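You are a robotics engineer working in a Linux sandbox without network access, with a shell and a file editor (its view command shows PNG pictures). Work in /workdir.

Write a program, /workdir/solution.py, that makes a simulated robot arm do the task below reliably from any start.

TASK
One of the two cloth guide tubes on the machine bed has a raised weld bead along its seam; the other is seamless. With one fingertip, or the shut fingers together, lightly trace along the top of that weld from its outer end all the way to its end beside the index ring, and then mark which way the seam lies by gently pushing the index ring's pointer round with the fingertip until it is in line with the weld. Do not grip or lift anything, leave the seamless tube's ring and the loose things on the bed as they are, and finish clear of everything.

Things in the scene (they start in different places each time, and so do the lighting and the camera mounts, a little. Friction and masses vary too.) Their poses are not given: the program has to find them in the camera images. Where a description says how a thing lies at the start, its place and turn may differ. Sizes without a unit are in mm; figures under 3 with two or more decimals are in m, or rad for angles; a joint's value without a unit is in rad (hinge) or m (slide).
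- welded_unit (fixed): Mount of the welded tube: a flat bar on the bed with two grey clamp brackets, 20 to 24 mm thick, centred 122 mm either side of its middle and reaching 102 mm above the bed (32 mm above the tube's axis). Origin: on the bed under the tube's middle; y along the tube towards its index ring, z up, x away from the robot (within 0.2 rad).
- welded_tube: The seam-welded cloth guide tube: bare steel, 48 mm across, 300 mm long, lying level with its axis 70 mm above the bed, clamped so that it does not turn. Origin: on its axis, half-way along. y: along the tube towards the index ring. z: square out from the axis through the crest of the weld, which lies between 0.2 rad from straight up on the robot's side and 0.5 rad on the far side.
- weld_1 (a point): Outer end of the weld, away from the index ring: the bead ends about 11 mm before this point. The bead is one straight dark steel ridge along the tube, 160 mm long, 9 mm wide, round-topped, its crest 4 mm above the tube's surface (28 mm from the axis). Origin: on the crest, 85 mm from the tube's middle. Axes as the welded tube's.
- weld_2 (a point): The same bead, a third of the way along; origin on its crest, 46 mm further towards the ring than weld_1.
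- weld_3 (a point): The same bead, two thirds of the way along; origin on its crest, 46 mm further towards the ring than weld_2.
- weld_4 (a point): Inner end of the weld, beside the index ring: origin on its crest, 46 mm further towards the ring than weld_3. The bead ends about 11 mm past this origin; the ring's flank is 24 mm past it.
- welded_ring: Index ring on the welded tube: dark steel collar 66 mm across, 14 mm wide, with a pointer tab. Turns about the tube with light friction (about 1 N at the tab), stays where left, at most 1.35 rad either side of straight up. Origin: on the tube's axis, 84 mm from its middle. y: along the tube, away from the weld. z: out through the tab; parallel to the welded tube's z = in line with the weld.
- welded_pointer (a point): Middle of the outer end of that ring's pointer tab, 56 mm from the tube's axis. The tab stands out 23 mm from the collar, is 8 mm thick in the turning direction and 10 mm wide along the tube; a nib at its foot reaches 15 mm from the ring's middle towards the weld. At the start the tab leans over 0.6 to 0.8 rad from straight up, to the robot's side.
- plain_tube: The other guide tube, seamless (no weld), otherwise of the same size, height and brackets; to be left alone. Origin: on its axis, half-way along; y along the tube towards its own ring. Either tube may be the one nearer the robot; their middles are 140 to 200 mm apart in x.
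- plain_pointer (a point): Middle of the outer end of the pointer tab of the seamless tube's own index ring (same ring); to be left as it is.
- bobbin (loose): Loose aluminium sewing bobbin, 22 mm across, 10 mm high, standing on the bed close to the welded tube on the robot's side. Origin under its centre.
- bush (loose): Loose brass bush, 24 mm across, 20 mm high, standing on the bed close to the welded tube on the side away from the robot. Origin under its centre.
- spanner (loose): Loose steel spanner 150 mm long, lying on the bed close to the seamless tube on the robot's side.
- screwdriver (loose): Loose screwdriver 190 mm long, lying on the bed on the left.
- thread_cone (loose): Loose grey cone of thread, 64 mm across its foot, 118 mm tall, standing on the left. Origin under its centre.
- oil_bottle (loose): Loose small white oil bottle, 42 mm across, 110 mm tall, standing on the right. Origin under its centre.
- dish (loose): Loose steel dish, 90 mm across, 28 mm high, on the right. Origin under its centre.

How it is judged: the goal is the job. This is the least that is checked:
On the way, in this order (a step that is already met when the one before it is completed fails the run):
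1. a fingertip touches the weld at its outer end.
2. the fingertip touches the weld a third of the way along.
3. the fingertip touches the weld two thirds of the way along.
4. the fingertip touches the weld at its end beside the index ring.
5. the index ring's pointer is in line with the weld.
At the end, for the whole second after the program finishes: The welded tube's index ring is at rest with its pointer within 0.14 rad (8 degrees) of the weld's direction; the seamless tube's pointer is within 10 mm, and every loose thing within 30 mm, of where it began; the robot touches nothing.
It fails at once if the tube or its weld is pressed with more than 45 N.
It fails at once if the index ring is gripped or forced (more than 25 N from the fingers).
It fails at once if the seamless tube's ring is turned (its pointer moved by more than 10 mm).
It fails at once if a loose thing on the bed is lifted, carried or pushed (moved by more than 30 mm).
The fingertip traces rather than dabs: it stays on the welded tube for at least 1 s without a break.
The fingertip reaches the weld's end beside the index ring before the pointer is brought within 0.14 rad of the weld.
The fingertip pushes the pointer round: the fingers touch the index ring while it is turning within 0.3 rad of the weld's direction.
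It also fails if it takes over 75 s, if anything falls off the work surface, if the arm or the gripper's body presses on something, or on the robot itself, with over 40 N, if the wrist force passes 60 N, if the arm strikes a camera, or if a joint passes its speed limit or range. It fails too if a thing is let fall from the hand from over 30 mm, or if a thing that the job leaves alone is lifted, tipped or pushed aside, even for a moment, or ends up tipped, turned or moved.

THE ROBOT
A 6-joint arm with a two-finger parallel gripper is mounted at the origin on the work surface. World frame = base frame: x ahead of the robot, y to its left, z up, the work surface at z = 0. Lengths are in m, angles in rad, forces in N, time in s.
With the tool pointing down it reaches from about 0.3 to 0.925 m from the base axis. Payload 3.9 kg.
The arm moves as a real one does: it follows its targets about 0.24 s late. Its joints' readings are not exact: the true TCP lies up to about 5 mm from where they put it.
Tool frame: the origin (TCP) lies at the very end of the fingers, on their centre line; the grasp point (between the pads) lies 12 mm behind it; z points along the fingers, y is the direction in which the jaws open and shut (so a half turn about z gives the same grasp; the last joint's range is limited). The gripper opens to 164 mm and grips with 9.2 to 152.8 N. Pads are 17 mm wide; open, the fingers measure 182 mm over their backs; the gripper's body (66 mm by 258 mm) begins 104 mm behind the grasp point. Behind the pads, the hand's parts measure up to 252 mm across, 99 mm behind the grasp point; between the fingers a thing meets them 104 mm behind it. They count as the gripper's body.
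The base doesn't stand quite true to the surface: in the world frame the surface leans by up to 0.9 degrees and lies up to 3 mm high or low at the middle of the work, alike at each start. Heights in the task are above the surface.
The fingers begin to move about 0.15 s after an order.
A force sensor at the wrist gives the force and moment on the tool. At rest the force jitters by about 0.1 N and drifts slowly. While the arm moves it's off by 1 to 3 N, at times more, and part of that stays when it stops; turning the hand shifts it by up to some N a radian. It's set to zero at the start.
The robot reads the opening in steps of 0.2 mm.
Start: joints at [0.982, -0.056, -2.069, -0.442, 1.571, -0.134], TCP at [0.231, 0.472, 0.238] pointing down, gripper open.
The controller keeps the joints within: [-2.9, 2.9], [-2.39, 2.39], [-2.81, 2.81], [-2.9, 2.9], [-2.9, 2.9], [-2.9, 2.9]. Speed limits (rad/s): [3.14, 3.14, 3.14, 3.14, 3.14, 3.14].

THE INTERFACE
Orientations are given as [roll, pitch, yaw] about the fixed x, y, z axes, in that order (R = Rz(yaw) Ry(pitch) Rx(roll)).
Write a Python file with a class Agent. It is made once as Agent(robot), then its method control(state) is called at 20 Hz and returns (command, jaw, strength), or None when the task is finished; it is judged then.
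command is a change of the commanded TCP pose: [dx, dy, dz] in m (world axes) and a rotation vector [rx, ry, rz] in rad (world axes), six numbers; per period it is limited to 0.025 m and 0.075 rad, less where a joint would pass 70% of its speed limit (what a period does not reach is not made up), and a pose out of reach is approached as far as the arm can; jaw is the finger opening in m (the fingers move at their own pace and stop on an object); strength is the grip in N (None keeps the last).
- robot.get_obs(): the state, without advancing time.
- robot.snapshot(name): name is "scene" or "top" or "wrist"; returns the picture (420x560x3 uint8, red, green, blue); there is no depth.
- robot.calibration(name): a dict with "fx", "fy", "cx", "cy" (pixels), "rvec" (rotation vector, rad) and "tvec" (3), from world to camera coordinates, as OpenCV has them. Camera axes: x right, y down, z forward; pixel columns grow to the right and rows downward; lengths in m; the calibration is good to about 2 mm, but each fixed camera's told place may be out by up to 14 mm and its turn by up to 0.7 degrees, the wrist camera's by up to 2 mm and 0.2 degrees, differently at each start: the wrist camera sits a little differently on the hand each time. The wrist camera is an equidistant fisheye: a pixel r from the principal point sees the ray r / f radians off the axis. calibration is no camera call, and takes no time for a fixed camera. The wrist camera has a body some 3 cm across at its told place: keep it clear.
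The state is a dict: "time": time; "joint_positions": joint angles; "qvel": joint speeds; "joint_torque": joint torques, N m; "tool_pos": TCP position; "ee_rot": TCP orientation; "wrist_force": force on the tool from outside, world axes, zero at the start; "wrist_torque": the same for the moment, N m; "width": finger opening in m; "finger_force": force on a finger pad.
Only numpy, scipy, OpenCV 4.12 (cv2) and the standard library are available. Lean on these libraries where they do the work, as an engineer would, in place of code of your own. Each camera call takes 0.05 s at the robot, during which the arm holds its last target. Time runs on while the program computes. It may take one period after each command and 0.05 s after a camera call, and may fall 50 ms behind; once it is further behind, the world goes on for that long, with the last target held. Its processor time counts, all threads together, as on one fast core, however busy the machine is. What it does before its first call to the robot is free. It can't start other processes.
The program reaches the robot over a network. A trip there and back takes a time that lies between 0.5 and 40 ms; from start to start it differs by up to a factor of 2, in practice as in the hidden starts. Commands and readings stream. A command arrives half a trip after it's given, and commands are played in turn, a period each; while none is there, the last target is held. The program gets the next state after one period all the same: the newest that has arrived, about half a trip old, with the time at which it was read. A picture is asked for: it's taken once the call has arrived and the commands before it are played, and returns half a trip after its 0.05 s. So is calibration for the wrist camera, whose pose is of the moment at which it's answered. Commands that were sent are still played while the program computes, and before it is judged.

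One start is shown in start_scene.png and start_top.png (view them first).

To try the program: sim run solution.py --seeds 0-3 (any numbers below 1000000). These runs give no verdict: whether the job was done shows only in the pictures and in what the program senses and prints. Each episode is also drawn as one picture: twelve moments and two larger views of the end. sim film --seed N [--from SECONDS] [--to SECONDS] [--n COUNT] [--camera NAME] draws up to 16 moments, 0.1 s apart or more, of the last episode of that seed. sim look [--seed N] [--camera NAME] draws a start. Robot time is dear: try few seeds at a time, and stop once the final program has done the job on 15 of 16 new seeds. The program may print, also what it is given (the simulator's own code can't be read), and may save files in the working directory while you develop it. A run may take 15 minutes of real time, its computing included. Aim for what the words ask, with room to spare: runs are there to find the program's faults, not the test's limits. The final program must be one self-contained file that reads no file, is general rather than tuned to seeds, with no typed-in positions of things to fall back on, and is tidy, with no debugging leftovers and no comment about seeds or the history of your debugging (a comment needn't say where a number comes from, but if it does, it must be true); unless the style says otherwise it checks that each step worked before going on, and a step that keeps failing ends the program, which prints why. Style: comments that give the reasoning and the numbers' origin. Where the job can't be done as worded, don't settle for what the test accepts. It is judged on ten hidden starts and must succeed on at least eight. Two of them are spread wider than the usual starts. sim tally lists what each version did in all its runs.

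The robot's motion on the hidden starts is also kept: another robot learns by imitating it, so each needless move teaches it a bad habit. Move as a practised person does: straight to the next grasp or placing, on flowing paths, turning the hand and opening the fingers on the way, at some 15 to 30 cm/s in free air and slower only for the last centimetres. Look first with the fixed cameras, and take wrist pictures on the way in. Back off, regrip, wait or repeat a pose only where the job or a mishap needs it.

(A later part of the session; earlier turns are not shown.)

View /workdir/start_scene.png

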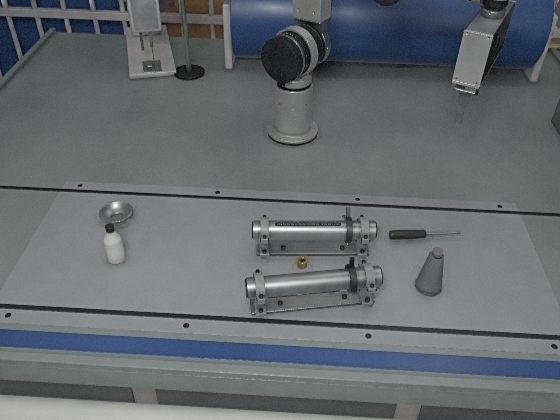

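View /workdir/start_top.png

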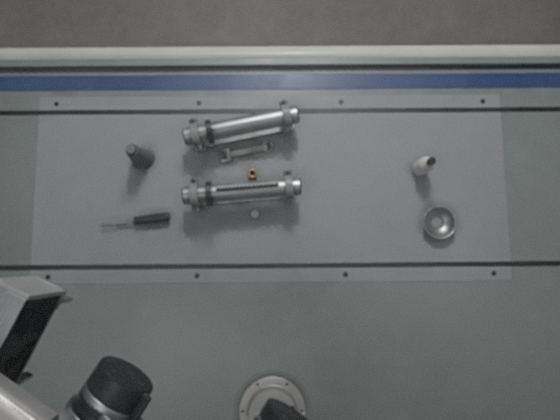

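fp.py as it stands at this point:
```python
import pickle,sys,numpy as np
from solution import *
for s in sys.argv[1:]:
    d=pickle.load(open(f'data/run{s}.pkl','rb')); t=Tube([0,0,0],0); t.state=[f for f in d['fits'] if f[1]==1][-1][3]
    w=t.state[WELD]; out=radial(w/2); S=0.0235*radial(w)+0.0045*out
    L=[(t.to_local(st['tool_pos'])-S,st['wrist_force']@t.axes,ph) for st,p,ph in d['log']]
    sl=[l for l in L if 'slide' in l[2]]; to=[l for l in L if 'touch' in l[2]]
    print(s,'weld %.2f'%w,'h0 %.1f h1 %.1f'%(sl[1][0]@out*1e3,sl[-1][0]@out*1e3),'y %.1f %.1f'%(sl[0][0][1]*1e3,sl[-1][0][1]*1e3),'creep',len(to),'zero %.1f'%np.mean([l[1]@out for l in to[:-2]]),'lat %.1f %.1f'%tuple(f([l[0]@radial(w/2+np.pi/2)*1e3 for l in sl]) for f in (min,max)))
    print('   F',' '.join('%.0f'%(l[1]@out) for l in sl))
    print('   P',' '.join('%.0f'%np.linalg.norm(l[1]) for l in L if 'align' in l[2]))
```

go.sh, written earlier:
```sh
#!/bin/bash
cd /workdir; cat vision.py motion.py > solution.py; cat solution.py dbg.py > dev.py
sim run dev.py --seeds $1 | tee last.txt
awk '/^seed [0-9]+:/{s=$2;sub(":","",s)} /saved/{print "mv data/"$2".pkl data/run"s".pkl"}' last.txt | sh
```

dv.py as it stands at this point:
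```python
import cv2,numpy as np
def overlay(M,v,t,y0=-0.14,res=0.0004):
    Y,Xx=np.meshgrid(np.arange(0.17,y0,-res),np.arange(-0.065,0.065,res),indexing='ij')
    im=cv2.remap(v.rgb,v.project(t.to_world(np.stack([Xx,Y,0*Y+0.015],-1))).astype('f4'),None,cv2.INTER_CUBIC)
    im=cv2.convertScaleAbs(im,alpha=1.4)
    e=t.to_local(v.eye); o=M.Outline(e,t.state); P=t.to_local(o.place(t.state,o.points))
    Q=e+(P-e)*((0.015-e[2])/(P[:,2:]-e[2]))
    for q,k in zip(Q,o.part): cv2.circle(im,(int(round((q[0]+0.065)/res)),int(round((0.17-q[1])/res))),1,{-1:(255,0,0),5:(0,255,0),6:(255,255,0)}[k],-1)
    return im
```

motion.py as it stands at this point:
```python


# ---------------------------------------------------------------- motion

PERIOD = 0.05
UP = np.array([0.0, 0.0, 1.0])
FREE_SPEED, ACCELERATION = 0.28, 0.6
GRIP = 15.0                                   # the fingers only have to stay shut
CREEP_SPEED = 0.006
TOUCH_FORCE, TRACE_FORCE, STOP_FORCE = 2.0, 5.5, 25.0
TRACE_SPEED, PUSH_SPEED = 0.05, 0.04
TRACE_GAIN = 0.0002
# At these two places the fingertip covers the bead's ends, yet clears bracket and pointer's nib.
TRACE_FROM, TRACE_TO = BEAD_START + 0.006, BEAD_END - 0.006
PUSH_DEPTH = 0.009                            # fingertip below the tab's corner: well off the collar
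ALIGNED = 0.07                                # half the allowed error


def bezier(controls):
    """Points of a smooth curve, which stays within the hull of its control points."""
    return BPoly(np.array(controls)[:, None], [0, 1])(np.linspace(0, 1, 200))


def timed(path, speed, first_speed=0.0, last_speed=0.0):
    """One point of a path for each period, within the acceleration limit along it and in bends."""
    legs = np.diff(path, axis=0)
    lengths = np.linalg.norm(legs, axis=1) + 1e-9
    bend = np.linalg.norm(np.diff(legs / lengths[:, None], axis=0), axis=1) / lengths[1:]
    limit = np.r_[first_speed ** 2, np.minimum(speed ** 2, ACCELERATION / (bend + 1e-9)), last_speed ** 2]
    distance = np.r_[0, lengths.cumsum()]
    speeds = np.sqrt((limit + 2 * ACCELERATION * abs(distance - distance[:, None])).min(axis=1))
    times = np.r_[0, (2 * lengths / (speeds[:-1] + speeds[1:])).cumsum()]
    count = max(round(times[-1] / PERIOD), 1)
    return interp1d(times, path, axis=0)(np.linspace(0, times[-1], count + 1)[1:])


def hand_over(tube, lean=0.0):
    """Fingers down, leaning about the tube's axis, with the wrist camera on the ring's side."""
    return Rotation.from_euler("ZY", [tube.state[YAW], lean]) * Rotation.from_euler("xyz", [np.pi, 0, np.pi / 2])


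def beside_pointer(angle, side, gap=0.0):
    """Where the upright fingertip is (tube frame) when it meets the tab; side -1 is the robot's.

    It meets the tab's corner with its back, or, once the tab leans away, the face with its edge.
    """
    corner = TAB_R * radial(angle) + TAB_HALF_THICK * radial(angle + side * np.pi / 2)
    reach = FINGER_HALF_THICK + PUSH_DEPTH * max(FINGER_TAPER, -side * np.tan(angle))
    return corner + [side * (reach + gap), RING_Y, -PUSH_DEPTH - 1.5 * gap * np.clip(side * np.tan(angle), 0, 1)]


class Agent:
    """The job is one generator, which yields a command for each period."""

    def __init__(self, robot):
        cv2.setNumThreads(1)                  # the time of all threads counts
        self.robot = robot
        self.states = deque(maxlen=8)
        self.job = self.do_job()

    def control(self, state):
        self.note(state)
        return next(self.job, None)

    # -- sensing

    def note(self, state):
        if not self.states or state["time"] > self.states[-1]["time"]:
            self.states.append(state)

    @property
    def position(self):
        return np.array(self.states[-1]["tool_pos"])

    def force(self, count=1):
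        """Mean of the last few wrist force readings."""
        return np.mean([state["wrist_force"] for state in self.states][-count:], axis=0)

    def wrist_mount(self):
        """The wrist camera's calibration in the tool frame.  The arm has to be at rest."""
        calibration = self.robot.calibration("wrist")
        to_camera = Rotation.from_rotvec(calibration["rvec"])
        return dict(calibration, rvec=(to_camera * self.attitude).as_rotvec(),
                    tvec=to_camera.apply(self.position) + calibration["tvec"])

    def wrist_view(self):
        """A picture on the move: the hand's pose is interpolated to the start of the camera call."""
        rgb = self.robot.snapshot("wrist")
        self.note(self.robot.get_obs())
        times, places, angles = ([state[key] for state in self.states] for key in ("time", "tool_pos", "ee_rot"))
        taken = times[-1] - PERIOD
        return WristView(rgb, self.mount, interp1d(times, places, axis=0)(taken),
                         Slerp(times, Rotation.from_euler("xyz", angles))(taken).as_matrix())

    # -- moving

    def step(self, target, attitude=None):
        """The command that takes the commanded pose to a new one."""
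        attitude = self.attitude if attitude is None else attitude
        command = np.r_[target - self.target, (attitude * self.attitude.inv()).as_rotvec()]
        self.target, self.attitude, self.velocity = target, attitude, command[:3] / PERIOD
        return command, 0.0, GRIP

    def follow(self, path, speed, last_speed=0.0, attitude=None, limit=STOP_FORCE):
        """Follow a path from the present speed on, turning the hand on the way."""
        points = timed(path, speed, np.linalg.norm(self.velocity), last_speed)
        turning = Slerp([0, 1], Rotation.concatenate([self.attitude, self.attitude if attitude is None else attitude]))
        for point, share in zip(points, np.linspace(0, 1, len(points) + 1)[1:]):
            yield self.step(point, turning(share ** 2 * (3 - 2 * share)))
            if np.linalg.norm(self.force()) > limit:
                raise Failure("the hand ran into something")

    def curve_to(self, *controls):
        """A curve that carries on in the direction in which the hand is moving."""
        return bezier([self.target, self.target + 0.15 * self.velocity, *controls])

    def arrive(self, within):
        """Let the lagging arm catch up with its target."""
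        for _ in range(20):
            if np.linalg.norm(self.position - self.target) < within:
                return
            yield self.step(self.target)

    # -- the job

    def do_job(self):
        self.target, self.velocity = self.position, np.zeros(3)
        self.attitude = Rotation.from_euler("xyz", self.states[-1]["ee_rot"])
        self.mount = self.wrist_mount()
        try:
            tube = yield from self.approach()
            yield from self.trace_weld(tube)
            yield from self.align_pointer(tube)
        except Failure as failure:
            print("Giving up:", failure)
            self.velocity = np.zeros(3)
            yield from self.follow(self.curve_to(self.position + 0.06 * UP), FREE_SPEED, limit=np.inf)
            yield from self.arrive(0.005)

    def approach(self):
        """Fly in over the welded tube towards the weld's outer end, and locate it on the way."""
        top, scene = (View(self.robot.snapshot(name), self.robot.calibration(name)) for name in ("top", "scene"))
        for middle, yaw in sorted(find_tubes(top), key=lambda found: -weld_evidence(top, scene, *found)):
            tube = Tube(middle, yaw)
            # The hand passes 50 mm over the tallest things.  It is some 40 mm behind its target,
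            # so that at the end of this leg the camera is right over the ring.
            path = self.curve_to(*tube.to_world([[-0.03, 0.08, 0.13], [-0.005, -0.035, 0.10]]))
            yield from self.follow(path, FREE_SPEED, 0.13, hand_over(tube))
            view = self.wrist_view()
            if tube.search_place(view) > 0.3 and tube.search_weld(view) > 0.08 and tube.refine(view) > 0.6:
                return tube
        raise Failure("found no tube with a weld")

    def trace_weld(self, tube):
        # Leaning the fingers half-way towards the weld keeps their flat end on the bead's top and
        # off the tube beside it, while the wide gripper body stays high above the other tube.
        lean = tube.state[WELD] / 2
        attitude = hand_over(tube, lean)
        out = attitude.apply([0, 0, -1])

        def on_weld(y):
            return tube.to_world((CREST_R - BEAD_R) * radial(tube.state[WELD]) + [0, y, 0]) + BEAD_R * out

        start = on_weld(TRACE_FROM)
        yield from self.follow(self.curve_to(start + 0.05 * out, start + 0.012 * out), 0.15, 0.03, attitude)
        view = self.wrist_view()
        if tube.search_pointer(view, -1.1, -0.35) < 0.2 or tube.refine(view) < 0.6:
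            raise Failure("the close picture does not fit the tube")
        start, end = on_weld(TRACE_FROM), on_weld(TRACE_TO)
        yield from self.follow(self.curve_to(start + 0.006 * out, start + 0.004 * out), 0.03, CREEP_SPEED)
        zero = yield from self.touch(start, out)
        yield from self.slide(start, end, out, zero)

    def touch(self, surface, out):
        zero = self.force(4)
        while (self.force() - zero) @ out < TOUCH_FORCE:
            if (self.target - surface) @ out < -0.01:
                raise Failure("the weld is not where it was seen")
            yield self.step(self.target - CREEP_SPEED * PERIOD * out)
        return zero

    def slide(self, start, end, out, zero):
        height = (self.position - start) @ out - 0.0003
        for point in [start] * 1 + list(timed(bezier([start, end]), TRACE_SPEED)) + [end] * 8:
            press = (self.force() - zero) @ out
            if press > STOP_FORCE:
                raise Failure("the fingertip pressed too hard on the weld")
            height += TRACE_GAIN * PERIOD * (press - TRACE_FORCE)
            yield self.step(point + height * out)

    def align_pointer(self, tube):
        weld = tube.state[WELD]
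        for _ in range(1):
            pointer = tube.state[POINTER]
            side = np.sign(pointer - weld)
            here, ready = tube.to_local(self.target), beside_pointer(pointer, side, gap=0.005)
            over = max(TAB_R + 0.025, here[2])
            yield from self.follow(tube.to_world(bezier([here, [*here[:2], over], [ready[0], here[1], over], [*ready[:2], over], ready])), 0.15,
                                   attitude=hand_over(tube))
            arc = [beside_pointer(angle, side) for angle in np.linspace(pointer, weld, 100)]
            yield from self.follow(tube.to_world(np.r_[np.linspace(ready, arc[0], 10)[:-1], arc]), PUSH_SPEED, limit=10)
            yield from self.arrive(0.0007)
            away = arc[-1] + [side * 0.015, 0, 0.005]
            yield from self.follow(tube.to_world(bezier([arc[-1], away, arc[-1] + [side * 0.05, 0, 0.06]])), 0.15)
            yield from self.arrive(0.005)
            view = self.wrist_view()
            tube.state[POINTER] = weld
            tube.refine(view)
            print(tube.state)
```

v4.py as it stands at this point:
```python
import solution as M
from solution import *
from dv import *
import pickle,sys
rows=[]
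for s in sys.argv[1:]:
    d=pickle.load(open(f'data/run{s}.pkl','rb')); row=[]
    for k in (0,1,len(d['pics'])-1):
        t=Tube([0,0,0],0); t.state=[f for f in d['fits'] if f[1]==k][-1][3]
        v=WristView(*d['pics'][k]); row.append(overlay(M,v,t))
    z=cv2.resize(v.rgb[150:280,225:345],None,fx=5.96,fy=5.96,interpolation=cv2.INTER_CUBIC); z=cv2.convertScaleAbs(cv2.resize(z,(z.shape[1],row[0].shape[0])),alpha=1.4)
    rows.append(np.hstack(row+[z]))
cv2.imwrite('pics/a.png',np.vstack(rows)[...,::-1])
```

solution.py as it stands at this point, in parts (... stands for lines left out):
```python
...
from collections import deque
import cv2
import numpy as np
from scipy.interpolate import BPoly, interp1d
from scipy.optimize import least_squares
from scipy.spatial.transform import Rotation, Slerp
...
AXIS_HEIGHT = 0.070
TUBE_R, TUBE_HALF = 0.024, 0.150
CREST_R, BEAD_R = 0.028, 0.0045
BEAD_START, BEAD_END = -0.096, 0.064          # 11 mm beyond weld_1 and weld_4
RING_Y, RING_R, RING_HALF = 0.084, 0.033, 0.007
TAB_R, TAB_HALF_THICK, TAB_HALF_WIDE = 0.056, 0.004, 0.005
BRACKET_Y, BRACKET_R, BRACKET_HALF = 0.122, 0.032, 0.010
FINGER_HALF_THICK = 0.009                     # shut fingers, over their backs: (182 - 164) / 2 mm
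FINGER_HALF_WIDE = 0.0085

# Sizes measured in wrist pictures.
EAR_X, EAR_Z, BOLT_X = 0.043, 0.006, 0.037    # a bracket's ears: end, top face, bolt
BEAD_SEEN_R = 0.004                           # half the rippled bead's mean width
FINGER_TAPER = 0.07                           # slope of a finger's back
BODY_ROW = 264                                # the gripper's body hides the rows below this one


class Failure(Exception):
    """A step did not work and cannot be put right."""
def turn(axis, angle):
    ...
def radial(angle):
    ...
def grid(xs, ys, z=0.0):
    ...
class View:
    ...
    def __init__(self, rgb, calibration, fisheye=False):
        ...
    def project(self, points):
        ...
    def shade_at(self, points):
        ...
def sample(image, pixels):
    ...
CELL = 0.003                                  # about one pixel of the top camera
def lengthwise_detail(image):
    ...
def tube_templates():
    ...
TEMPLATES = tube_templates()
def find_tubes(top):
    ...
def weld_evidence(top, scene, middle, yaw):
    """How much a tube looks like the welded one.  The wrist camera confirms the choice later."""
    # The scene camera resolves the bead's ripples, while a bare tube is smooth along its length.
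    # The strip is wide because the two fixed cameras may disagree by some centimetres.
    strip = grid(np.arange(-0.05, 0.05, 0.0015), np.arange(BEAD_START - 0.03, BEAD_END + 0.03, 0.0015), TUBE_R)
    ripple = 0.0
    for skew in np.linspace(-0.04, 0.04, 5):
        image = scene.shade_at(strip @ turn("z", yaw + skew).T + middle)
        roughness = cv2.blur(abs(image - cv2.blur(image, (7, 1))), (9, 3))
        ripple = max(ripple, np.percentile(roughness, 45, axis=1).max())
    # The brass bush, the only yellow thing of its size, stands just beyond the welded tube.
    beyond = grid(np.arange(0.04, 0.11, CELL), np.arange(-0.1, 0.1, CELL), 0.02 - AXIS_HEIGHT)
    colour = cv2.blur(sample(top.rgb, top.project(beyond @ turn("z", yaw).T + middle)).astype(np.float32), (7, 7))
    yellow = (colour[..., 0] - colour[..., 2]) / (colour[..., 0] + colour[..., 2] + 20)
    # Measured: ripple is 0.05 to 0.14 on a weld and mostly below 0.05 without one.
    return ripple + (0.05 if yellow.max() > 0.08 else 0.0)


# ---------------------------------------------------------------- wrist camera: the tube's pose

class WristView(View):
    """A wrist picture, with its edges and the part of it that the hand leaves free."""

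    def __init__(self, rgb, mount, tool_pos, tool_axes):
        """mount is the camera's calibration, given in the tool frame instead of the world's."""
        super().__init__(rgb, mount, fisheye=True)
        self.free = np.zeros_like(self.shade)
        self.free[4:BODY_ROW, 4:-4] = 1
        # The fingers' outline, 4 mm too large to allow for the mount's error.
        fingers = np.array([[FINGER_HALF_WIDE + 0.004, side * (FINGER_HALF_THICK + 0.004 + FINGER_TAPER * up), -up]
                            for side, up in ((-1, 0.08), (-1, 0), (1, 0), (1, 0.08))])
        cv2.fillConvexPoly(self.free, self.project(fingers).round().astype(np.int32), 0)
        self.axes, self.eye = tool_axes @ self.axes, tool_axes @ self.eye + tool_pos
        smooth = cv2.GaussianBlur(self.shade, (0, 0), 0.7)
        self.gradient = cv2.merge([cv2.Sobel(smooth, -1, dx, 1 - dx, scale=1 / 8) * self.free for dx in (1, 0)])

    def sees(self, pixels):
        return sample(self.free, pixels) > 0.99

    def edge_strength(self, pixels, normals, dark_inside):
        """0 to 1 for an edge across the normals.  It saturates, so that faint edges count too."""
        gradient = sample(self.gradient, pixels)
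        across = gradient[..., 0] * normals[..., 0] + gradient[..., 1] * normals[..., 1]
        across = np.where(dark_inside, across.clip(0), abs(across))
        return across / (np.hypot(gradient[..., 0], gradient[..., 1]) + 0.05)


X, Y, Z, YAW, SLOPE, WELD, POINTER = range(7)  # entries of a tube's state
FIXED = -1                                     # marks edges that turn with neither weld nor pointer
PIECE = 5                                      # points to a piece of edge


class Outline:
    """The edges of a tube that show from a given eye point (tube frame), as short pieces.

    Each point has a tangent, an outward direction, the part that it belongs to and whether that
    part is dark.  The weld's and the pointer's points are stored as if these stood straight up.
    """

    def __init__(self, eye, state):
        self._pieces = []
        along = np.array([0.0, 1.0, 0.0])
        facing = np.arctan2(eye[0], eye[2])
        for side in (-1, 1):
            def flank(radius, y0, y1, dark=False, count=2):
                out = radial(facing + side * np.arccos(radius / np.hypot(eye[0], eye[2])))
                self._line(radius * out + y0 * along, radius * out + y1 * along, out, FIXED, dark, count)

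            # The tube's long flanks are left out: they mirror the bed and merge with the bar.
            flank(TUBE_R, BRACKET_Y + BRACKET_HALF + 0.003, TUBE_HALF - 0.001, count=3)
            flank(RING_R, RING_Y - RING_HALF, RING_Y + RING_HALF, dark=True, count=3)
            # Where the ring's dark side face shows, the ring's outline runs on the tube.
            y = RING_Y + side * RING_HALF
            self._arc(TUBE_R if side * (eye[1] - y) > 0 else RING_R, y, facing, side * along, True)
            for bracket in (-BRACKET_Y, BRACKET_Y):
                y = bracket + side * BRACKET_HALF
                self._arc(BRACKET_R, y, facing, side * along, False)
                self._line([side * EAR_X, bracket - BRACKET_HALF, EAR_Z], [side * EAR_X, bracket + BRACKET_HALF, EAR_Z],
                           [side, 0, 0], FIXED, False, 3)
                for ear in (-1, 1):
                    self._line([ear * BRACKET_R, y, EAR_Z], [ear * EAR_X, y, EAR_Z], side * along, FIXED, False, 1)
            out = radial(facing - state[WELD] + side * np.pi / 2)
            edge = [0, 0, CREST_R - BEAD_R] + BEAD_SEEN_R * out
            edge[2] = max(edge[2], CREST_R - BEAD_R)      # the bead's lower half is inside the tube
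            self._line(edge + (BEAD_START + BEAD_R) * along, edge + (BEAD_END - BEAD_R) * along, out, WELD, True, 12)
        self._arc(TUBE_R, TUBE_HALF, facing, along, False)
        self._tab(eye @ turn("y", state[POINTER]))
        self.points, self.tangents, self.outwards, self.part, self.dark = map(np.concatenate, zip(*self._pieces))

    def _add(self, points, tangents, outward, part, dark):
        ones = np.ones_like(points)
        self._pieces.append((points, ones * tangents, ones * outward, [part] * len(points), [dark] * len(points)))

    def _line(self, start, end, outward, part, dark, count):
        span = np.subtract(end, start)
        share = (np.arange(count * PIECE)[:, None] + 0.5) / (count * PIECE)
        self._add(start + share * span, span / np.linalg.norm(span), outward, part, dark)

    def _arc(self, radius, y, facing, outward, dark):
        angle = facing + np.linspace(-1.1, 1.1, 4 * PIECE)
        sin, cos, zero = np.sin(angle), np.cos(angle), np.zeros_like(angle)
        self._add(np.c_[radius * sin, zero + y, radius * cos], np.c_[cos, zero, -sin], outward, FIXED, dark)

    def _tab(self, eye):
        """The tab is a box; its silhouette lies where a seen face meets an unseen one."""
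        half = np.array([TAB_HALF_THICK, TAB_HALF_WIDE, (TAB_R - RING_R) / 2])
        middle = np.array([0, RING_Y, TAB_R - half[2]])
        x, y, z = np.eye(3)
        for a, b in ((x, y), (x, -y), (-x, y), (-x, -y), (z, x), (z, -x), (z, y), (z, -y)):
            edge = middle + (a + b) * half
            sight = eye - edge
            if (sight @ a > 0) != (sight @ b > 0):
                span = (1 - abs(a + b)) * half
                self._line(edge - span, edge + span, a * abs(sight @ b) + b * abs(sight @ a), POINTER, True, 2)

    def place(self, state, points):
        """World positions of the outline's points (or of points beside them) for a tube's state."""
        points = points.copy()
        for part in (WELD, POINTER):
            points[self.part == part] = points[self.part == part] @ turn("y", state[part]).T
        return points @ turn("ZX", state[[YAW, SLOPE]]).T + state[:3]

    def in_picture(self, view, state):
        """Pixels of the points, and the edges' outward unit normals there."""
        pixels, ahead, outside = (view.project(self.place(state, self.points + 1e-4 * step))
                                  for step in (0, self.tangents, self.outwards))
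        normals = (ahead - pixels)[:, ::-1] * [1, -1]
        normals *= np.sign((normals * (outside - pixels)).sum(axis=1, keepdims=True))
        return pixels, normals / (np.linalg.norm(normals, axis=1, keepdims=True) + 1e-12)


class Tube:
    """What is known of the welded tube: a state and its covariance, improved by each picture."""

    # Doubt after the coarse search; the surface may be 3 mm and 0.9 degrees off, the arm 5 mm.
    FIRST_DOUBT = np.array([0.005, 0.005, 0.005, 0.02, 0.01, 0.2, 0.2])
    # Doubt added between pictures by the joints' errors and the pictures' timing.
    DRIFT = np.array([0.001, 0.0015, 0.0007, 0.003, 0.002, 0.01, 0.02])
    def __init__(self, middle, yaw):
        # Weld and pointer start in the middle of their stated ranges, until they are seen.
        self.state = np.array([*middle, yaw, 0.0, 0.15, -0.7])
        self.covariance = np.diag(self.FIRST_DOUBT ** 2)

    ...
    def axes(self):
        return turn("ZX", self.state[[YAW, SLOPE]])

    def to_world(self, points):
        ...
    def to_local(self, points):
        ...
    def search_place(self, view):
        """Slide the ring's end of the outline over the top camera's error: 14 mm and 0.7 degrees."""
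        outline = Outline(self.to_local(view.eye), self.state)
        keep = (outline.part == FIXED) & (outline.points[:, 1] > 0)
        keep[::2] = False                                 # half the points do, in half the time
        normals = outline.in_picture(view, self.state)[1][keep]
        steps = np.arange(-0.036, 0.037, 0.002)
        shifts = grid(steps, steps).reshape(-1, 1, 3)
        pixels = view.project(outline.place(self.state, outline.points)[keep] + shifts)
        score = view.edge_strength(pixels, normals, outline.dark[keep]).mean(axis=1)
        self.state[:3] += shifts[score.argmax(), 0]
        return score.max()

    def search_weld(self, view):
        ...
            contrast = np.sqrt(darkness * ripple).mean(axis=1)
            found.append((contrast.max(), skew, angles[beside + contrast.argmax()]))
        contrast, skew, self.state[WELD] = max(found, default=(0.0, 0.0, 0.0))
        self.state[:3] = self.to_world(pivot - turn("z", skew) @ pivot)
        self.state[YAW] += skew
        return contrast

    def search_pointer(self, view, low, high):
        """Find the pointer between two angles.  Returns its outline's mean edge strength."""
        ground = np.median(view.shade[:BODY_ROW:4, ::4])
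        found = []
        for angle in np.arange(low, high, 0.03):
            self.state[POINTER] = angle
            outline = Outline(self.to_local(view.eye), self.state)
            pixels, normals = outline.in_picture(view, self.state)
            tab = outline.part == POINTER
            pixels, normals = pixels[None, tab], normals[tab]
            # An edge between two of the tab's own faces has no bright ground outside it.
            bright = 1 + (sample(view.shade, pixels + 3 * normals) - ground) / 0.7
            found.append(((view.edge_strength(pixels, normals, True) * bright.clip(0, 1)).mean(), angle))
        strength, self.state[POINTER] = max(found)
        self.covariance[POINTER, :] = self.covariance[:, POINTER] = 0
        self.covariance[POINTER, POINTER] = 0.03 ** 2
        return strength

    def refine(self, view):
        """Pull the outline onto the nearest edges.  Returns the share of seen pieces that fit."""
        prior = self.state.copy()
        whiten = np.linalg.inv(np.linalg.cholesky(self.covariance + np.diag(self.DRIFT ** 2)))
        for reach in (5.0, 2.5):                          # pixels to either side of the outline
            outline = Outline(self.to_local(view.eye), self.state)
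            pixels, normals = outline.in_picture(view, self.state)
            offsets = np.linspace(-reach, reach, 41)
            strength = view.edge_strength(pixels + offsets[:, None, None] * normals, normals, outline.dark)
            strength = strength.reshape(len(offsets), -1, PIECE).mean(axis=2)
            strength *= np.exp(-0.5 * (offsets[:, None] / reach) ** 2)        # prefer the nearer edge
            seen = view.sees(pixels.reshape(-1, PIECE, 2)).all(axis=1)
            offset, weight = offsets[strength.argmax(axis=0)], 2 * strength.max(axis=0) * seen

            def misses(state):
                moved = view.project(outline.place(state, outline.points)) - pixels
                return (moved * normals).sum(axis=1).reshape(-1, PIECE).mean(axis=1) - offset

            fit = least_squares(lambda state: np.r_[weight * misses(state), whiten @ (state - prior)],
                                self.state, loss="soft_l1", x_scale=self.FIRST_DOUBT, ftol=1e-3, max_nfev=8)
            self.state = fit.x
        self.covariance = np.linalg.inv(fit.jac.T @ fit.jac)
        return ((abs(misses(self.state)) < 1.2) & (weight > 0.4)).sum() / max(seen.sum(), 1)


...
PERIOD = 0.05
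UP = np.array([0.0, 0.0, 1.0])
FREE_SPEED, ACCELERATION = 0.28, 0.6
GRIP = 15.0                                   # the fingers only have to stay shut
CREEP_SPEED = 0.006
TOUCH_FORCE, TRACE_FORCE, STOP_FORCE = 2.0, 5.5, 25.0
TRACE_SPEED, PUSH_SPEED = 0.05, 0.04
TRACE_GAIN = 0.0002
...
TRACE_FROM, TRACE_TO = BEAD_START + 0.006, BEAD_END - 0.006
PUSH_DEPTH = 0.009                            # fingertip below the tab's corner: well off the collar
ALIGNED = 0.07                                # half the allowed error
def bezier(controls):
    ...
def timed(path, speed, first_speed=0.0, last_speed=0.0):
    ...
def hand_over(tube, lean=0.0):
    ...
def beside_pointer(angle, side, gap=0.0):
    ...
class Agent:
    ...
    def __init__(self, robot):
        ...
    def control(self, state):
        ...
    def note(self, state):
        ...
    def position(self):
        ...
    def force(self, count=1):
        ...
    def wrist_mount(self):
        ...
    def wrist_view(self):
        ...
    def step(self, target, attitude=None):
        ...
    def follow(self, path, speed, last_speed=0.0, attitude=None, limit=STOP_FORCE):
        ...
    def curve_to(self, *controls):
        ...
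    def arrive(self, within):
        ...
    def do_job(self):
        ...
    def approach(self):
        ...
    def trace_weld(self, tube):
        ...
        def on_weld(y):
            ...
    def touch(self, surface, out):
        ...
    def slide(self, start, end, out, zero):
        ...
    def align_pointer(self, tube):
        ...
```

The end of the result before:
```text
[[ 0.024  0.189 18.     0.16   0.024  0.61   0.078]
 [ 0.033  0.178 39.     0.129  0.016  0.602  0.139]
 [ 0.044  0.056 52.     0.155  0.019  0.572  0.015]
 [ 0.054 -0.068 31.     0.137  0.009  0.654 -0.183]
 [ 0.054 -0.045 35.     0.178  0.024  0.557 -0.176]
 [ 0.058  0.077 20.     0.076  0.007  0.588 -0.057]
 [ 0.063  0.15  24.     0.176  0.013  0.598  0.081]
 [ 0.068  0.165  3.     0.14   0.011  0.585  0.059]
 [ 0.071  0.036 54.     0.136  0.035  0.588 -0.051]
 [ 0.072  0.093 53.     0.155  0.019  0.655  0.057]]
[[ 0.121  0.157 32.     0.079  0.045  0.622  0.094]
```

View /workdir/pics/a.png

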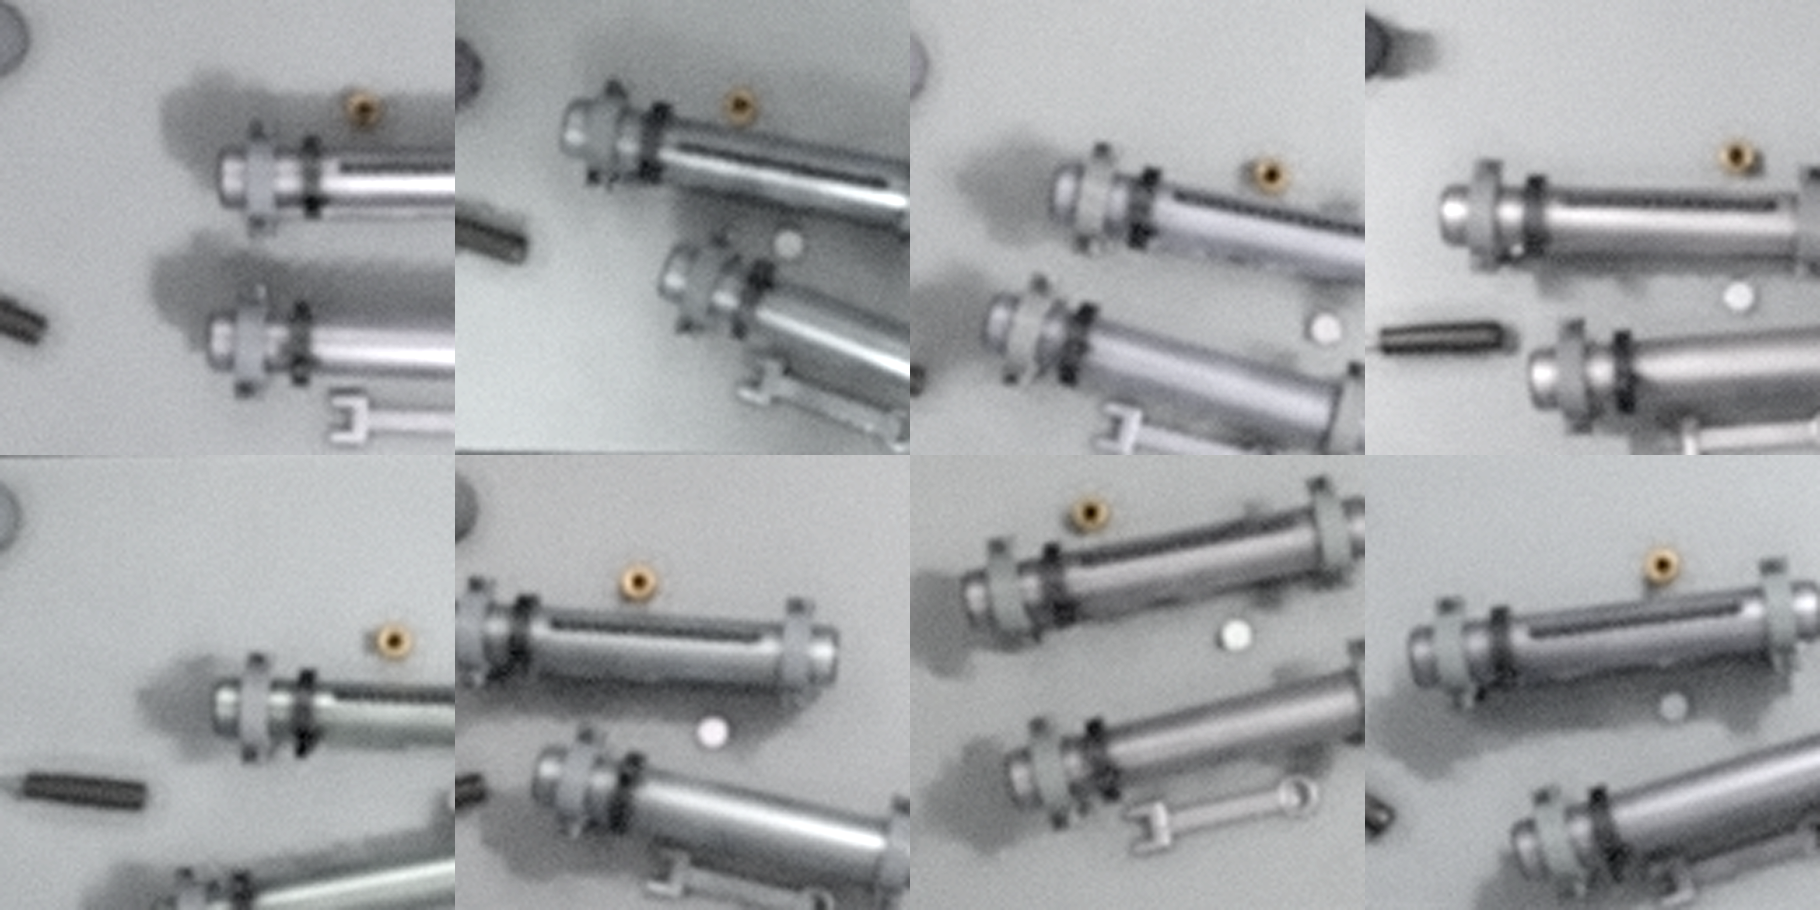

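```bash
cd /workdir; mkdir -p old; cp solution.py old/v1.py; python3 - <<'E'
import pickle,glob,numpy as np
for f in glob.glob('data/run*.pkl'):
    d=pickle.load(open(f,'rb')); d['fits']=[(n,k,np.delete(a,4),np.delete(b,4),r) for n,k,a,b,r in d['fits']]; pickle.dump(d,open(f,'wb'))
s=open('vision.py').read()
def rep(a,b):
    global s
    assert s.count(a)>=1,a
    s=s.replace(a,b)
rep("""        smooth = cv2.GaussianBlur(self.shade, (0, 0), 0.7)
        self.gradient = cv2.merge([cv2.Sobel(smooth, -1, dx, 1 - dx, scale=1 / 8) * self.free for dx in (1, 0)])
""","""        # Gradients are taken of the plain brightness: in the log, edges shift to their dark side.
        smooth = cv2.GaussianBlur(np.exp(self.shade), (0, 0), 0.7)
        scale = self.free / (8 * cv2.blur(smooth, (21, 21)))
        self.gradient = cv2.merge([cv2.Sobel(smooth, -1, dx, 1 - dx) * scale for dx in (1, 0)])
""")
rep("X, Y, Z, YAW, SLOPE, WELD, POINTER = range(7)  # entries of a tube's state\nFIXED = -1                                     # marks edges that turn with neither weld nor pointer\nPIECE = 5                                      #","YAW, WELD = 3, 4                              # a tube's state is its middle (x, y, z) and these\nPIECE = 5                                     #")
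rep("""the part that it belongs to and whether that
    part is dark.  The weld's and the pointer's points are stored as if these stood straight up.""","""whether it is on the weld, and whether its
    part is darker than the surroundings.  The weld's points are stored as if it lay straight up.""")
rep("        self._tab(eye @ turn(\"y\", state[POINTER]))\n","")
a=s.index("    def _tab(");b=s.index("    def place("); s=s[:a]+s[b:]
rep("""        for part in (WELD, POINTER):
            points[self.part == part] = points[self.part == part] @ turn("y", state[part]).T
""","""        points[self.weld] = points[self.weld] @ turn("y", state[WELD]).T
""")
rep('turn("ZX", state[[YAW, SLOPE]])','turn("z", state[YAW])'); rep('turn("ZX", self.state[[YAW, SLOPE]])','turn("z", self.state[YAW])')
rep("self.part, self.dark","self.weld, self.dark"); rep("(outline.part == FIXED)","~outline.weld")
rep("out, FIXED, dark, count)","out, 3, dark)"); rep("dark=False, count=2","dark=False"); rep(", count=3)",")")
rep("[side, 0, 0], FIXED, False, 3)","[side, 0, 0], 3)"); rep("side * along, FIXED, False, 1)","side * along, 1)"); rep("out, WELD, True, 12)","out, 12,\n                       dark=True, weld=True)")
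rep("outward, part, dark, count):","outward, count, dark=False, weld=False):"); rep("def _add(self, points, tangents, outward, part, dark)","def _add(self, points, tangents, outward, dark, weld=False)")
rep("[part] * len","[weld] * len"); rep("outward, part, dark)","outward, dark, weld)"); rep("outward, FIXED, dark)","outward, dark)")
rep("[0.005, 0.005, 0.005, 0.02, 0.01, 0.2, 0.2]","[0.005, 0.005, 0.002, 0.03, 0.2]"); rep("[0.001, 0.0015, 0.0007, 0.003, 0.002, 0.01, 0.02]","[0.001, 0.0015, 0.0005, 0.005, 0.02]")
rep("""        # Weld and pointer start in the middle of their stated ranges, until they are seen.
        self.state = np.array([*middle, yaw, 0.0, 0.15, -0.7])""","""        self.state = np.array([*middle, yaw, 0.0])""")
a=s.index("    def search_pointer(");b=s.index("    def refine(")
s=s[:a]+'''    def search_pointer(self, view, low, high):
        """The angle, between two, at which the tab's edges fit best, and how well (0 to 1)."""
        half = np.array([TAB_HALF_THICK, TAB_HALF_WIDE, (TAB_R - RING_R) / 2])
        x, y, z = np.eye(3)
        # The tab is a box.  Each edge is given by the normals of the two faces that meet in it.
        faces = np.array([(x, y), (x, -y), (-x, y), (-x, -y), (z, x), (z, -x), (z, y), (z, -y)])
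        middles = [0, RING_Y, TAB_R - half[2]] + faces.sum(axis=1, keepdims=True) * half
        edges = middles + np.linspace(-0.75, 0.75, 7)[:, None] * (1 - abs(faces.sum(axis=1, keepdims=True))) * half
        found = []
        for angle in np.arange(low, high, 0.015):
            rotation = turn("y", angle)
            shown = (((self.to_local(view.eye) @ rotation - middles) * faces).sum(axis=2) > 0).any(axis=1)
            pixels = view.project(self.to_world(edges[shown] @ rotation.T))
            normals = (pixels[:, -1:] - pixels[:, :1])[..., ::-1] * [1, -1]
            normals /= np.linalg.norm(normals, axis=2, keepdims=True)
            # A face may glint, so an edge counts whichever side of it is darker and however faint
            # it is, provided that it runs the right way.
            gradient = sample(view.gradient, pixels)
            size = np.linalg.norm(gradient, axis=2) + 1e-9
            agreement = ((gradient * normals).sum(axis=2) / size) ** 3 * size / (size + 0.02)
            found.append((abs(agreement.mean(axis=1)).mean(), angle))
        return max(found)[::-1]

'''+s[b:]
open('vision.py','w').write(s)
s=open('dv.py').read().replace("o.part","o.weld").replace("{-1:(255,0,0),5:(0,255,0),6:(255,255,0)}[k]","(0,255,0) if k else (255,0,0)")
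open('dv.py','w').write(s)
E
cat vision.py motion.py > solution.py
cat > t2.py <<'E'
import solution as M
from solution import *
import pickle,glob,sys
np.set_printoptions(precision=4,suppress=True,linewidth=220)
def go(verbose):
  out=[]
  for f in sorted(glob.glob('data/run*.pkl')):
    d=pickle.load(open(f,'rb')); g=d['fits'][0][2]; V=[WristView(*p) for p in d['pics']]
    t=Tube(g[:3],g[3]); t.search_place(V[0]); t.search_weld(V[0]); q=[t.refine(V[0])]; a=t.state.copy(); q+=[t.refine(V[1])]; b=t.state.copy()
    t.covariance=np.diag(t.FIRST_DOUBT**2); t.refine(V[1]); b2=t.state.copy(); t.state=b.copy()
    w=b[WELD]; o=radial(w/2); sl=[(t.to_local(st['tool_pos'])-0.0235*radial(w))@o-0.0045 for st,p,ph in d['log'] if 'slide' in ph]
    t.covariance=np.diag(np.array([.005,.005,.002,.001,.2])**2); q+=[t.refine(V[-1])]
    out.append([a[2]*1e3,b[2]*1e3,sl[1]*1e3,sl[-1]*1e3,a[3]-b[3],a[4],b2[4],t.state[4],b[4],*q])
    if verbose: print(f[8:-4].ljust(4),np.round(out[-1],3))
  return np.array(out)
go(1)
for k,vals in dict(EAR_X=(.042,.044),EAR_Z=(.003,.009),BRACKET_R=(.031,),BEAD_SEEN_R=(.0036,.0044)).items():
    o=getattr(M,k)
    for v in (o,*vals): setattr(M,k,v); print(k,v,go(0).mean(0))
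    setattr(M,k,o)
E
OMP_NUM_THREADS=1 python3 t2.py
```

```text
1    [70.636 69.733  2.108  2.364 -0.002 -0.177 -0.195 -0.201 -0.193  0.925  0.917  0.886]
18   [69.879 70.251 -0.637  1.025 -0.003 -0.075 -0.119 -0.124 -0.097  0.911  0.979  1.   ]
2    [70.516 68.619  0.409  1.812  0.004  0.228  0.254  0.284  0.247  0.889  0.98   0.953]
27   [69.1   69.515  1.171  2.424 -0.001  0.446  0.46   0.455  0.456  0.948  0.935  0.955]
EAR_X 0.043 [70.0325 69.5293  0.7626  1.9062 -0.0003  0.1056  0.1001  0.1038  0.1034  0.9181  0.9526  0.9486]
EAR_X 0.042 [71.4574 70.6637 -0.3455  0.7949 -0.0001  0.1063  0.1044  0.1024  0.1107  0.9276  0.9574  0.9537]
EAR_X 0.044 [68.9339 68.459   1.7873  2.956  -0.      0.1032  0.099   0.1078  0.0999  0.9231  0.9475  0.9428]
EAR_Z 0.006 [70.0325 69.5293  0.7626  1.9062 -0.0003  0.1056  0.1001  0.1038  0.1034  0.9181  0.9526  0.9486]
EAR_Z 0.003 [70.5114 70.1012  0.2133  1.3516 -0.0004  0.1008  0.1011  0.1033  0.1018  0.9222  0.963   0.954 ]
EAR_Z 0.009 [69.4634 68.4725  1.7961  2.9501 -0.0005  0.108   0.0983  0.1105  0.1026  0.9189  0.9359  0.9428]
BRACKET_R 0.032 [70.0325 69.5293  0.7626  1.9062 -0.0003  0.1056  0.1001  0.1038  0.1034  0.9181  0.9526  0.9486]
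BRACKET_R 0.031 [70.0432 69.6281  0.6547  1.8033  0.      0.1038  0.1019  0.1035  0.1039  0.9226  0.9473  0.9372]
BEAD_SEEN_R 0.004 [70.0325 69.5293  0.7626  1.9062 -0.0003  0.1056  0.1001  0.1038  0.1034  0.9181  0.9526  0.9486]
BEAD_SEEN_R 0.0036 [69.9767 68.8018  1.5523  2.6403 -0.0019  0.1093  0.0965  0.0972  0.1047  0.8859  0.8882  0.9429]
BEAD_SEEN_R 0.0044 [69.9751 69.3895  0.9381  2.0695 -0.0003  0.1055  0.1012  0.1014  0.1032  0.9177  0.9577  0.9372]
```

```bash
cd /workdir; python3 - <<'E'
s=open('vision.py').read()
s=s.replace("0.043, 0.006, 0.037    #","0.0425, 0.005, 0.037   #").replace("BEAD_SEEN_R = 0.004  ","BEAD_SEEN_R = 0.0042 ")
open('vision.py','w').write(s)
s=open('motion.py').read()
def cut(a,b,new):
    global s
    i=s.index(a); j=s.index(b,i) if b else len(s); s=s[:i]+new+s[j:]
cut("FREE_SPEED, ACC","def bezier",'''FREE_SPEED, HOP_SPEED, ACCELERATION = 0.28, 0.16, 0.6
TRACE_SPEED, PUSH_SPEED = 0.05, 0.04
CREEP_SPEED = 0.006                           # the lagging arm then stops on the weld with about 10 N
GRIP = 15.0                                   # the fingers only have to stay shut
TOUCH_FORCE = 2.0
TRACE_FORCE = 5.0                             # light, but above the moving sensor's 1 to 3 N of error
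STOP_FORCE, RING_STOP_FORCE = 25.0, 12.0      # about half of what the tube and the ring may bear
TRACE_GAIN = 0.0015                           # m/s for each e-fold of force; slow, as the arm lags
# At these two places the fingertip covers the bead's ends, yet clears the bracket and the nib.
TRACE_FROM, TRACE_TO = BEAD_START + 0.006, BEAD_END - 0.006
POINTER_LEAN = -0.8                           # the furthest that the pointer is said to lean at first
RUN_UP = 0.14                                 # the fingertip comes down this angle short of the tab
ALIGNED = 0.07                                # half the allowed error


''')
cut("def beside_pointer","class Agent",'''def on_weld(tube, y, out):
    """Where the fingertip is when its flat end, facing against out, rests on the round bead."""
    return tube.to_world((CREST_R - BEAD_R) * radial(tube.state[WELD]) + [0, y, 0]) + BEAD_R * out


def beside_pointer(angle, side):
    """Where the upright fingertip is (tube frame) when it meets the tab; side -1 is the robot's."""
    corner = TAB_R * radial(angle) + TAB_HALF_THICK * radial(angle + side * np.pi / 2)
    # The fingertip reaches 7 mm below the tab's corner, well off the collar.  Under an overhanging
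    # tab it starts deeper and so rises faster than the corner: friction then helps, not wedges.
    depth = 0.007 + 0.009 * np.clip(side * angle, 0, 0.9) ** 2
    # The finger's back meets the corner, or, once the tab leans away, its edge meets the face.
    reach = FINGER_HALF_THICK + depth * max(FINGER_TAPER, -side * np.tan(angle))
    return corner + [side * reach, RING_Y, -depth]


''')
cut("    def do_job",None,'''    def do_job(self):
        self.target, self.velocity = self.position, np.zeros(3)
        self.attitude = Rotation.from_euler("xyz", self.states[-1]["ee_rot"])
        self.mount = self.wrist_mount()
        try:
            tube = yield from self.approach()
            pointer = yield from self.descend(tube)
            yield from self.trace_weld(tube)
            yield from self.align_pointer(tube, pointer)
        except Failure as failure:
            print("Giving up:", failure)
            yield from self.withdraw()

    def withdraw(self):
        """Stop where the hand is, and rise until it is above everything on the bed."""
        stop = self.position
        while np.linalg.norm(stop - self.target) > 1e-6:
            yield self.step(self.target + (stop - self.target).clip(-0.014, 0.014))  # a period's limit
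        self.velocity = np.zeros(3)
        rise = AXIS_HEIGHT + TAB_R + 0.04 - stop[2]
        if rise > 0.005:
            yield from self.follow(bezier([stop, stop + rise * UP]), HOP_SPEED, limit=np.inf)
        yield from self.arrive(0.005)

    def approach(self):
        """Fly in over the welded tube towards the weld's outer end, and locate it on the way."""
        top, scene = (View(self.robot.snapshot(name), self.robot.calibration(name)) for name in ("top", "scene"))
        for middle, yaw in sorted(find_tubes(top), key=lambda found: -weld_evidence(top, scene, *found)):
            tube = Tube(middle, yaw)
            # The fingertip stays 40 mm or more above the tallest things.  It is some 50 mm behind
            # its target, so that at the end of this leg the camera is right over the ring.
            path = self.curve_to(*tube.to_world([[-0.03, 0.08, 0.13], [-0.005, -0.035, 0.10]]))
            yield from self.follow(path, FREE_SPEED, 0.13, hand_over(tube))
            view = self.wrist_view()
            if tube.search_place(view) > 0.3 and tube.search_weld(view) > 0.08 and tube.refine(view) > 0.6:
                return tube
        raise Failure("found no tube with a weld")

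    def descend(self, tube):
        """Curve down to just over the weld's outer end.  Returns the pointer's angle, seen from there."""
        # Leaning the fingers half-way towards the weld keeps their flat end on the bead's top and
        # off the tube beside it, while the wide gripper body stays high above the other tube.
        attitude = hand_over(tube, tube.state[WELD] / 2)
        out = attitude.apply([0, 0, -1])
        start = on_weld(tube, TRACE_FROM, out)
        yield from self.follow(self.curve_to(start + 0.05 * out, start + 0.012 * out), HOP_SPEED, 0.03, attitude)
        view = self.wrist_view()
        if tube.refine(view) < 0.6:
            raise Failure("the close picture does not fit the tube")
        pointer, fit = tube.search_pointer(view, -1.2, -0.4)
        if fit < 0.35:
            raise Failure("the pointer cannot be made out")
        return pointer

    def trace_weld(self, tube):
        out = self.attitude.apply([0, 0, -1])
        start, end = on_weld(tube, TRACE_FROM, out), on_weld(tube, TRACE_TO, out)
        above = start + 0.004 * out                       # pictures give the height to about 2 mm
        yield from self.follow(bezier([self.target, above]), 0.03, CREEP_SPEED)
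        for attempt in range(2):
            if attempt:
                back = bezier([self.target, end + 0.03 * out, start + 0.04 * out, start + 0.012 * out])
                yield from self.follow(back, HOP_SPEED, 0.02)
                yield from self.follow(bezier([self.target, above]), 0.02, CREEP_SPEED)
            zero = yield from self.touch(start, out)
            if (yield from self.slide(start, end, out, zero)):
                # Touch has told the height beside the ring better than the pictures did.
                tube.state[:3] += ((self.position - end) @ out) * out
                return
        raise Failure("the fingertip keeps losing the weld")

    def touch(self, surface, out):
        """Creep down until the weld is felt.  Returns what the force sensor read just before."""
        while True:
            zero = np.median([state["wrist_force"] for state in self.states], axis=0)
            if (self.force - zero) @ out > TOUCH_FORCE:
                return zero
            if (self.target - surface) @ out < -0.01:
                raise Failure("the weld is not where it was seen")
            yield self.step(self.target - CREEP_SPEED * PERIOD * out)

    def slide(self, start, end, out, zero):
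        """Slide along the weld with a steady force.  Returns whether the trace was whole."""
        ahead = (end - start) / np.linalg.norm(end - start)
        height = (self.position - start) @ out - 0.0003   # takes back the target's lead on the arm
        touched, gap = self.position, 0.0
        for point in [*timed(bezier([start, end]), TRACE_SPEED), *[end] * 10]:
            press = (self.force - zero) @ out
            if np.linalg.norm(self.force - zero) > STOP_FORCE:
                raise Failure("the fingertip caught on the weld")
            if press > TOUCH_FORCE / 2:
                touched = self.position
            gap = max(gap, (self.position - touched) @ ahead)
            if (end - self.position) @ ahead < 0.003:     # friction holds it back by nearly as much
                break
            # The logarithm answers a fading touch more briskly than a firm one.
            height += TRACE_GAIN * PERIOD * np.log(max(press, 0.5) / TRACE_FORCE)
            yield self.step(point + height * out)
        return gap < FINGER_HALF_WIDE and (end - touched) @ ahead < FINGER_HALF_WIDE

    def align_pointer(self, tube, pointer):
        # Even if the pointer was misread, the fingertip must not come down on top of it.
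        side, begin = -1, min(pointer - RUN_UP, POINTER_LEAN - RUN_UP / 2)
        yield from self.push_pointer(tube, begin, tube.state[WELD], side)
        view = self.wrist_view()
        tube.refine(view)
        tube.search_pointer(view, tube.state[WELD] - 0.4, tube.state[WELD] + 0.4)

    def push_pointer(self, tube, begin, aim, side):
        """Hop to one side of the tab, sweep round from one angle to the other, and draw back."""
        arc = np.array([beside_pointer(angle, side) for angle in np.linspace(begin, aim, 100)])
        here = tube.to_local(self.target)
        over = max(TAB_R + 0.025, here[2])
        # The last stretch is upright and long, as the lagging arm cuts corners.
        hop = bezier([here, [*here[:2], over], [arc[0, 0], here[1], over], [*arc[0, :2], over], arc[0]])
        yield from self.follow(tube.to_world(hop), HOP_SPEED, attitude=hand_over(tube))
        yield from self.follow(tube.to_world(arc), PUSH_SPEED, limit=RING_STOP_FORCE)
        yield from self.arrive(0.001)
        # Leave sideways first, so as not to drag the tab along.
        away = bezier(arc[-1] + [[0, 0, 0], [side * 0.015, 0, 0.005], [side * 0.045, 0, 0.06]])
        yield from self.follow(tube.to_world(away), HOP_SPEED)
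        yield from self.arrive(0.01)
''')
cut("    def force(","    def wrist_mount",'''    @property
    def force(self):
        return np.array(self.states[-1]["wrist_force"])

''')
open('motion.py','w').write(s)
s=open('v4.py').read()
s=s.replace("v.rgb[150:280,225:345]","cv2.getRectSubPix(v.rgb,(110,110),tuple(v.project(t.to_world([0,.084,.03]))))")
open('v4.py','w').write(s)
E
for s in 1 2 18 27; do cp data/run$s.pkl data/run90$s.pkl; done; rm data/run1.pkl data/run2.pkl data/run18.pkl
./go.sh 0,27,52,20,4,35; python3 fp.py 0 27 52 20 4 35
```

```text
seed 0: stopped at 0.33 s: the program stopped with an error, or used up its computing time (0.33 s, 0.17 s of it while the program computed)
  peaks (forces smoothed over 0.04 s; joint_speed as a share of its limit): {'wrist_N': 0.04, 'joint_speed': 0.0}
  printed:
    Traceback (most recent call last):
      File "/workdir/dev.py", line 636, in control
        o=_A.control(self,st)
      File "/workdir/dev.py", line 432, in control
        return next(self.job, None)
      File "/workdir/dev.py", line 500, in do_job
        tube = yield from self.approach()
               ^^^^^^^^^^^^^^^^^^^^^^^^^^
      File "/workdir/dev.py", line 527, in approach
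        yield from self.follow(path, FREE_SPEED, 0.13, hand_over(tube))
      File "/workdir/dev.py", line 479, in follow
        if np.linalg.norm(self.force()) > limit:
                          ~~~~~~~~~~^^
    TypeError: 'numpy.ndarray' object is not callable
seed 27: stopped at 0.33 s: the program stopped with an error, or used up its computing time (0.33 s, 0.17 s of it while the program computed)
  peaks (forces smoothed over 0.04 s; joint_speed as a share of its limit): {'wrist_N': 0.04, 'joint_speed': 0.0}
  printed:
    Traceback (most recent call last):
      File "/workdir/dev.py", line 636, in control
        o=_A.control(self,st)
      File "/workdir/dev.py", line 432, in control
        return next(self.job, None)
      File "/workdir/dev.py", line 500, in do_job
        tube = yield from self.approach()
               ^^^^^^^^^^^^^^^^^^^^^^^^^^
      File "/workdir/dev.py", line 527, in approach
        yield from self.follow(path, FREE_SPEED, 0.13, hand_over(tube))
      File "/workdir/dev.py", line 479, in follow
        if np.linalg.norm(self.force()) > limit:
                          ~~~~~~~~~~^^
    TypeError: 'numpy.ndarray' object is not callable
seed 52: stopped at 0.30 s: the program stopped with an error, or used up its computing time (0.3 s, 0.14 s of it while the program computed)
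  peaks (forces smoothed over 0.04 s; joint_speed as a share of its limit): {'wrist_N': 0.04, 'joint_speed': 0.0}
  printed:
    Traceback (most recent call last):
      File "/workdir/dev.py", line 636, in control
        o=_A.control(self,st)
      File "/workdir/dev.py", line 432, in control
        return next(self.job, None)
      File "/workdir/dev.py", line 500, in do_job
        tube = yield from self.approach()
               ^^^^^^^^^^^^^^^^^^^^^^^^^^
      File "/workdir/dev.py", line 527, in approach
        yield from self.follow(path, FREE_SPEED, 0.13, hand_over(tube))
      File "/workdir/dev.py", line 479, in follow
        if np.linalg.norm(self.force()) > limit:
                          ~~~~~~~~~~^^
    TypeError: 'numpy.ndarray' object is not callable
seed 20: stopped at 0.32 s: the program stopped with an error, or used up its computing time (0.32 s, 0.16 s of it while the program computed)
  peaks (forces smoothed over 0.04 s; joint_speed as a share of its limit): {'wrist_N': 0.04, 'joint_speed': 0.0}
  printed:
    Traceback (most recent call last):
      File "/workdir/dev.py", line 636, in control
        o=_A.control(self,st)
      File "/workdir/dev.py", line 432, in control
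        return next(self.job, None)
      File "/workdir/dev.py", line 500, in do_job
        tube = yield from self.approach()
               ^^^^^^^^^^^^^^^^^^^^^^^^^^
      File "/workdir/dev.py", line 527, in approach
        yield from self.follow(path, FREE_SPEED, 0.13, hand_over(tube))
      File "/workdir/dev.py", line 479, in follow
        if np.linalg.norm(self.force()) > limit:
                          ~~~~~~~~~~^^
    TypeError: 'numpy.ndarray' object is not callable
seed 4: stopped at 0.29 s: the program stopped with an error, or used up its computing time (0.29 s, 0.13 s of it while the program computed)
  peaks (forces smoothed over 0.04 s; joint_speed as a share of its limit): {'wrist_N': 0.04, 'joint_speed': 0.0}
  printed:
    Traceback (most recent call last):
      File "/workdir/dev.py", line 636, in control
        o=_A.control(self,st)
      File "/workdir/dev.py", line 432, in control
        return next(self.job, None)
      File "/workdir/dev.py", line 500, in do_job
        tube = yield from self.approach()
               ^^^^^^^^^^^^^^^^^^^^^^^^^^
      File "/workdir/dev.py", line 527, in approach
        yield from self.follow(path, FREE_SPEED, 0.13, hand_over(tube))
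      File "/workdir/dev.py", line 479, in follow
        if np.linalg.norm(self.force()) > limit:
                          ~~~~~~~~~~^^
    TypeError: 'numpy.ndarray' object is not callable
seed 35: stopped at 0.29 s: the program stopped with an error, or used up its computing time (0.29 s, 0.13 s of it while the program computed)
  peaks (forces smoothed over 0.04 s; joint_speed as a share of its limit): {'wrist_N': 0.05, 'joint_speed': 0.0}
  printed:
    Traceback (most recent call last):
      File "/workdir/dev.py", line 636, in control
        o=_A.control(self,st)
      File "/workdir/dev.py", line 432, in control
        return next(self.job, None)
      File "/workdir/dev.py", line 500, in do_job
        tube = yield from self.approach()
               ^^^^^^^^^^^^^^^^^^^^^^^^^^
      File "/workdir/dev.py", line 527, in approach
        yield from self.follow(path, FREE_SPEED, 0.13, hand_over(tube))
      File "/workdir/dev.py", line 479, in follow
        if np.linalg.norm(self.force()) > limit:
                          ~~~~~~~~~~^^
    TypeError: 'numpy.ndarray' object is not callable
6 run
Traceback (most recent call last):
  File "/workdir/fp.py", line 4, in <module>
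    d=pickle.load(open(f'data/run{s}.pkl','rb')); t=Tube([0,0,0],0); t.state=[f for f in d['fits'] if f[1]==1][-1][3]
                  ~~~~^^^^^^^^^^^^^^^^^^^^^^^^^
FileNotFoundError: [Errno 2] No such file or directory: 'data/run0.pkl'
```

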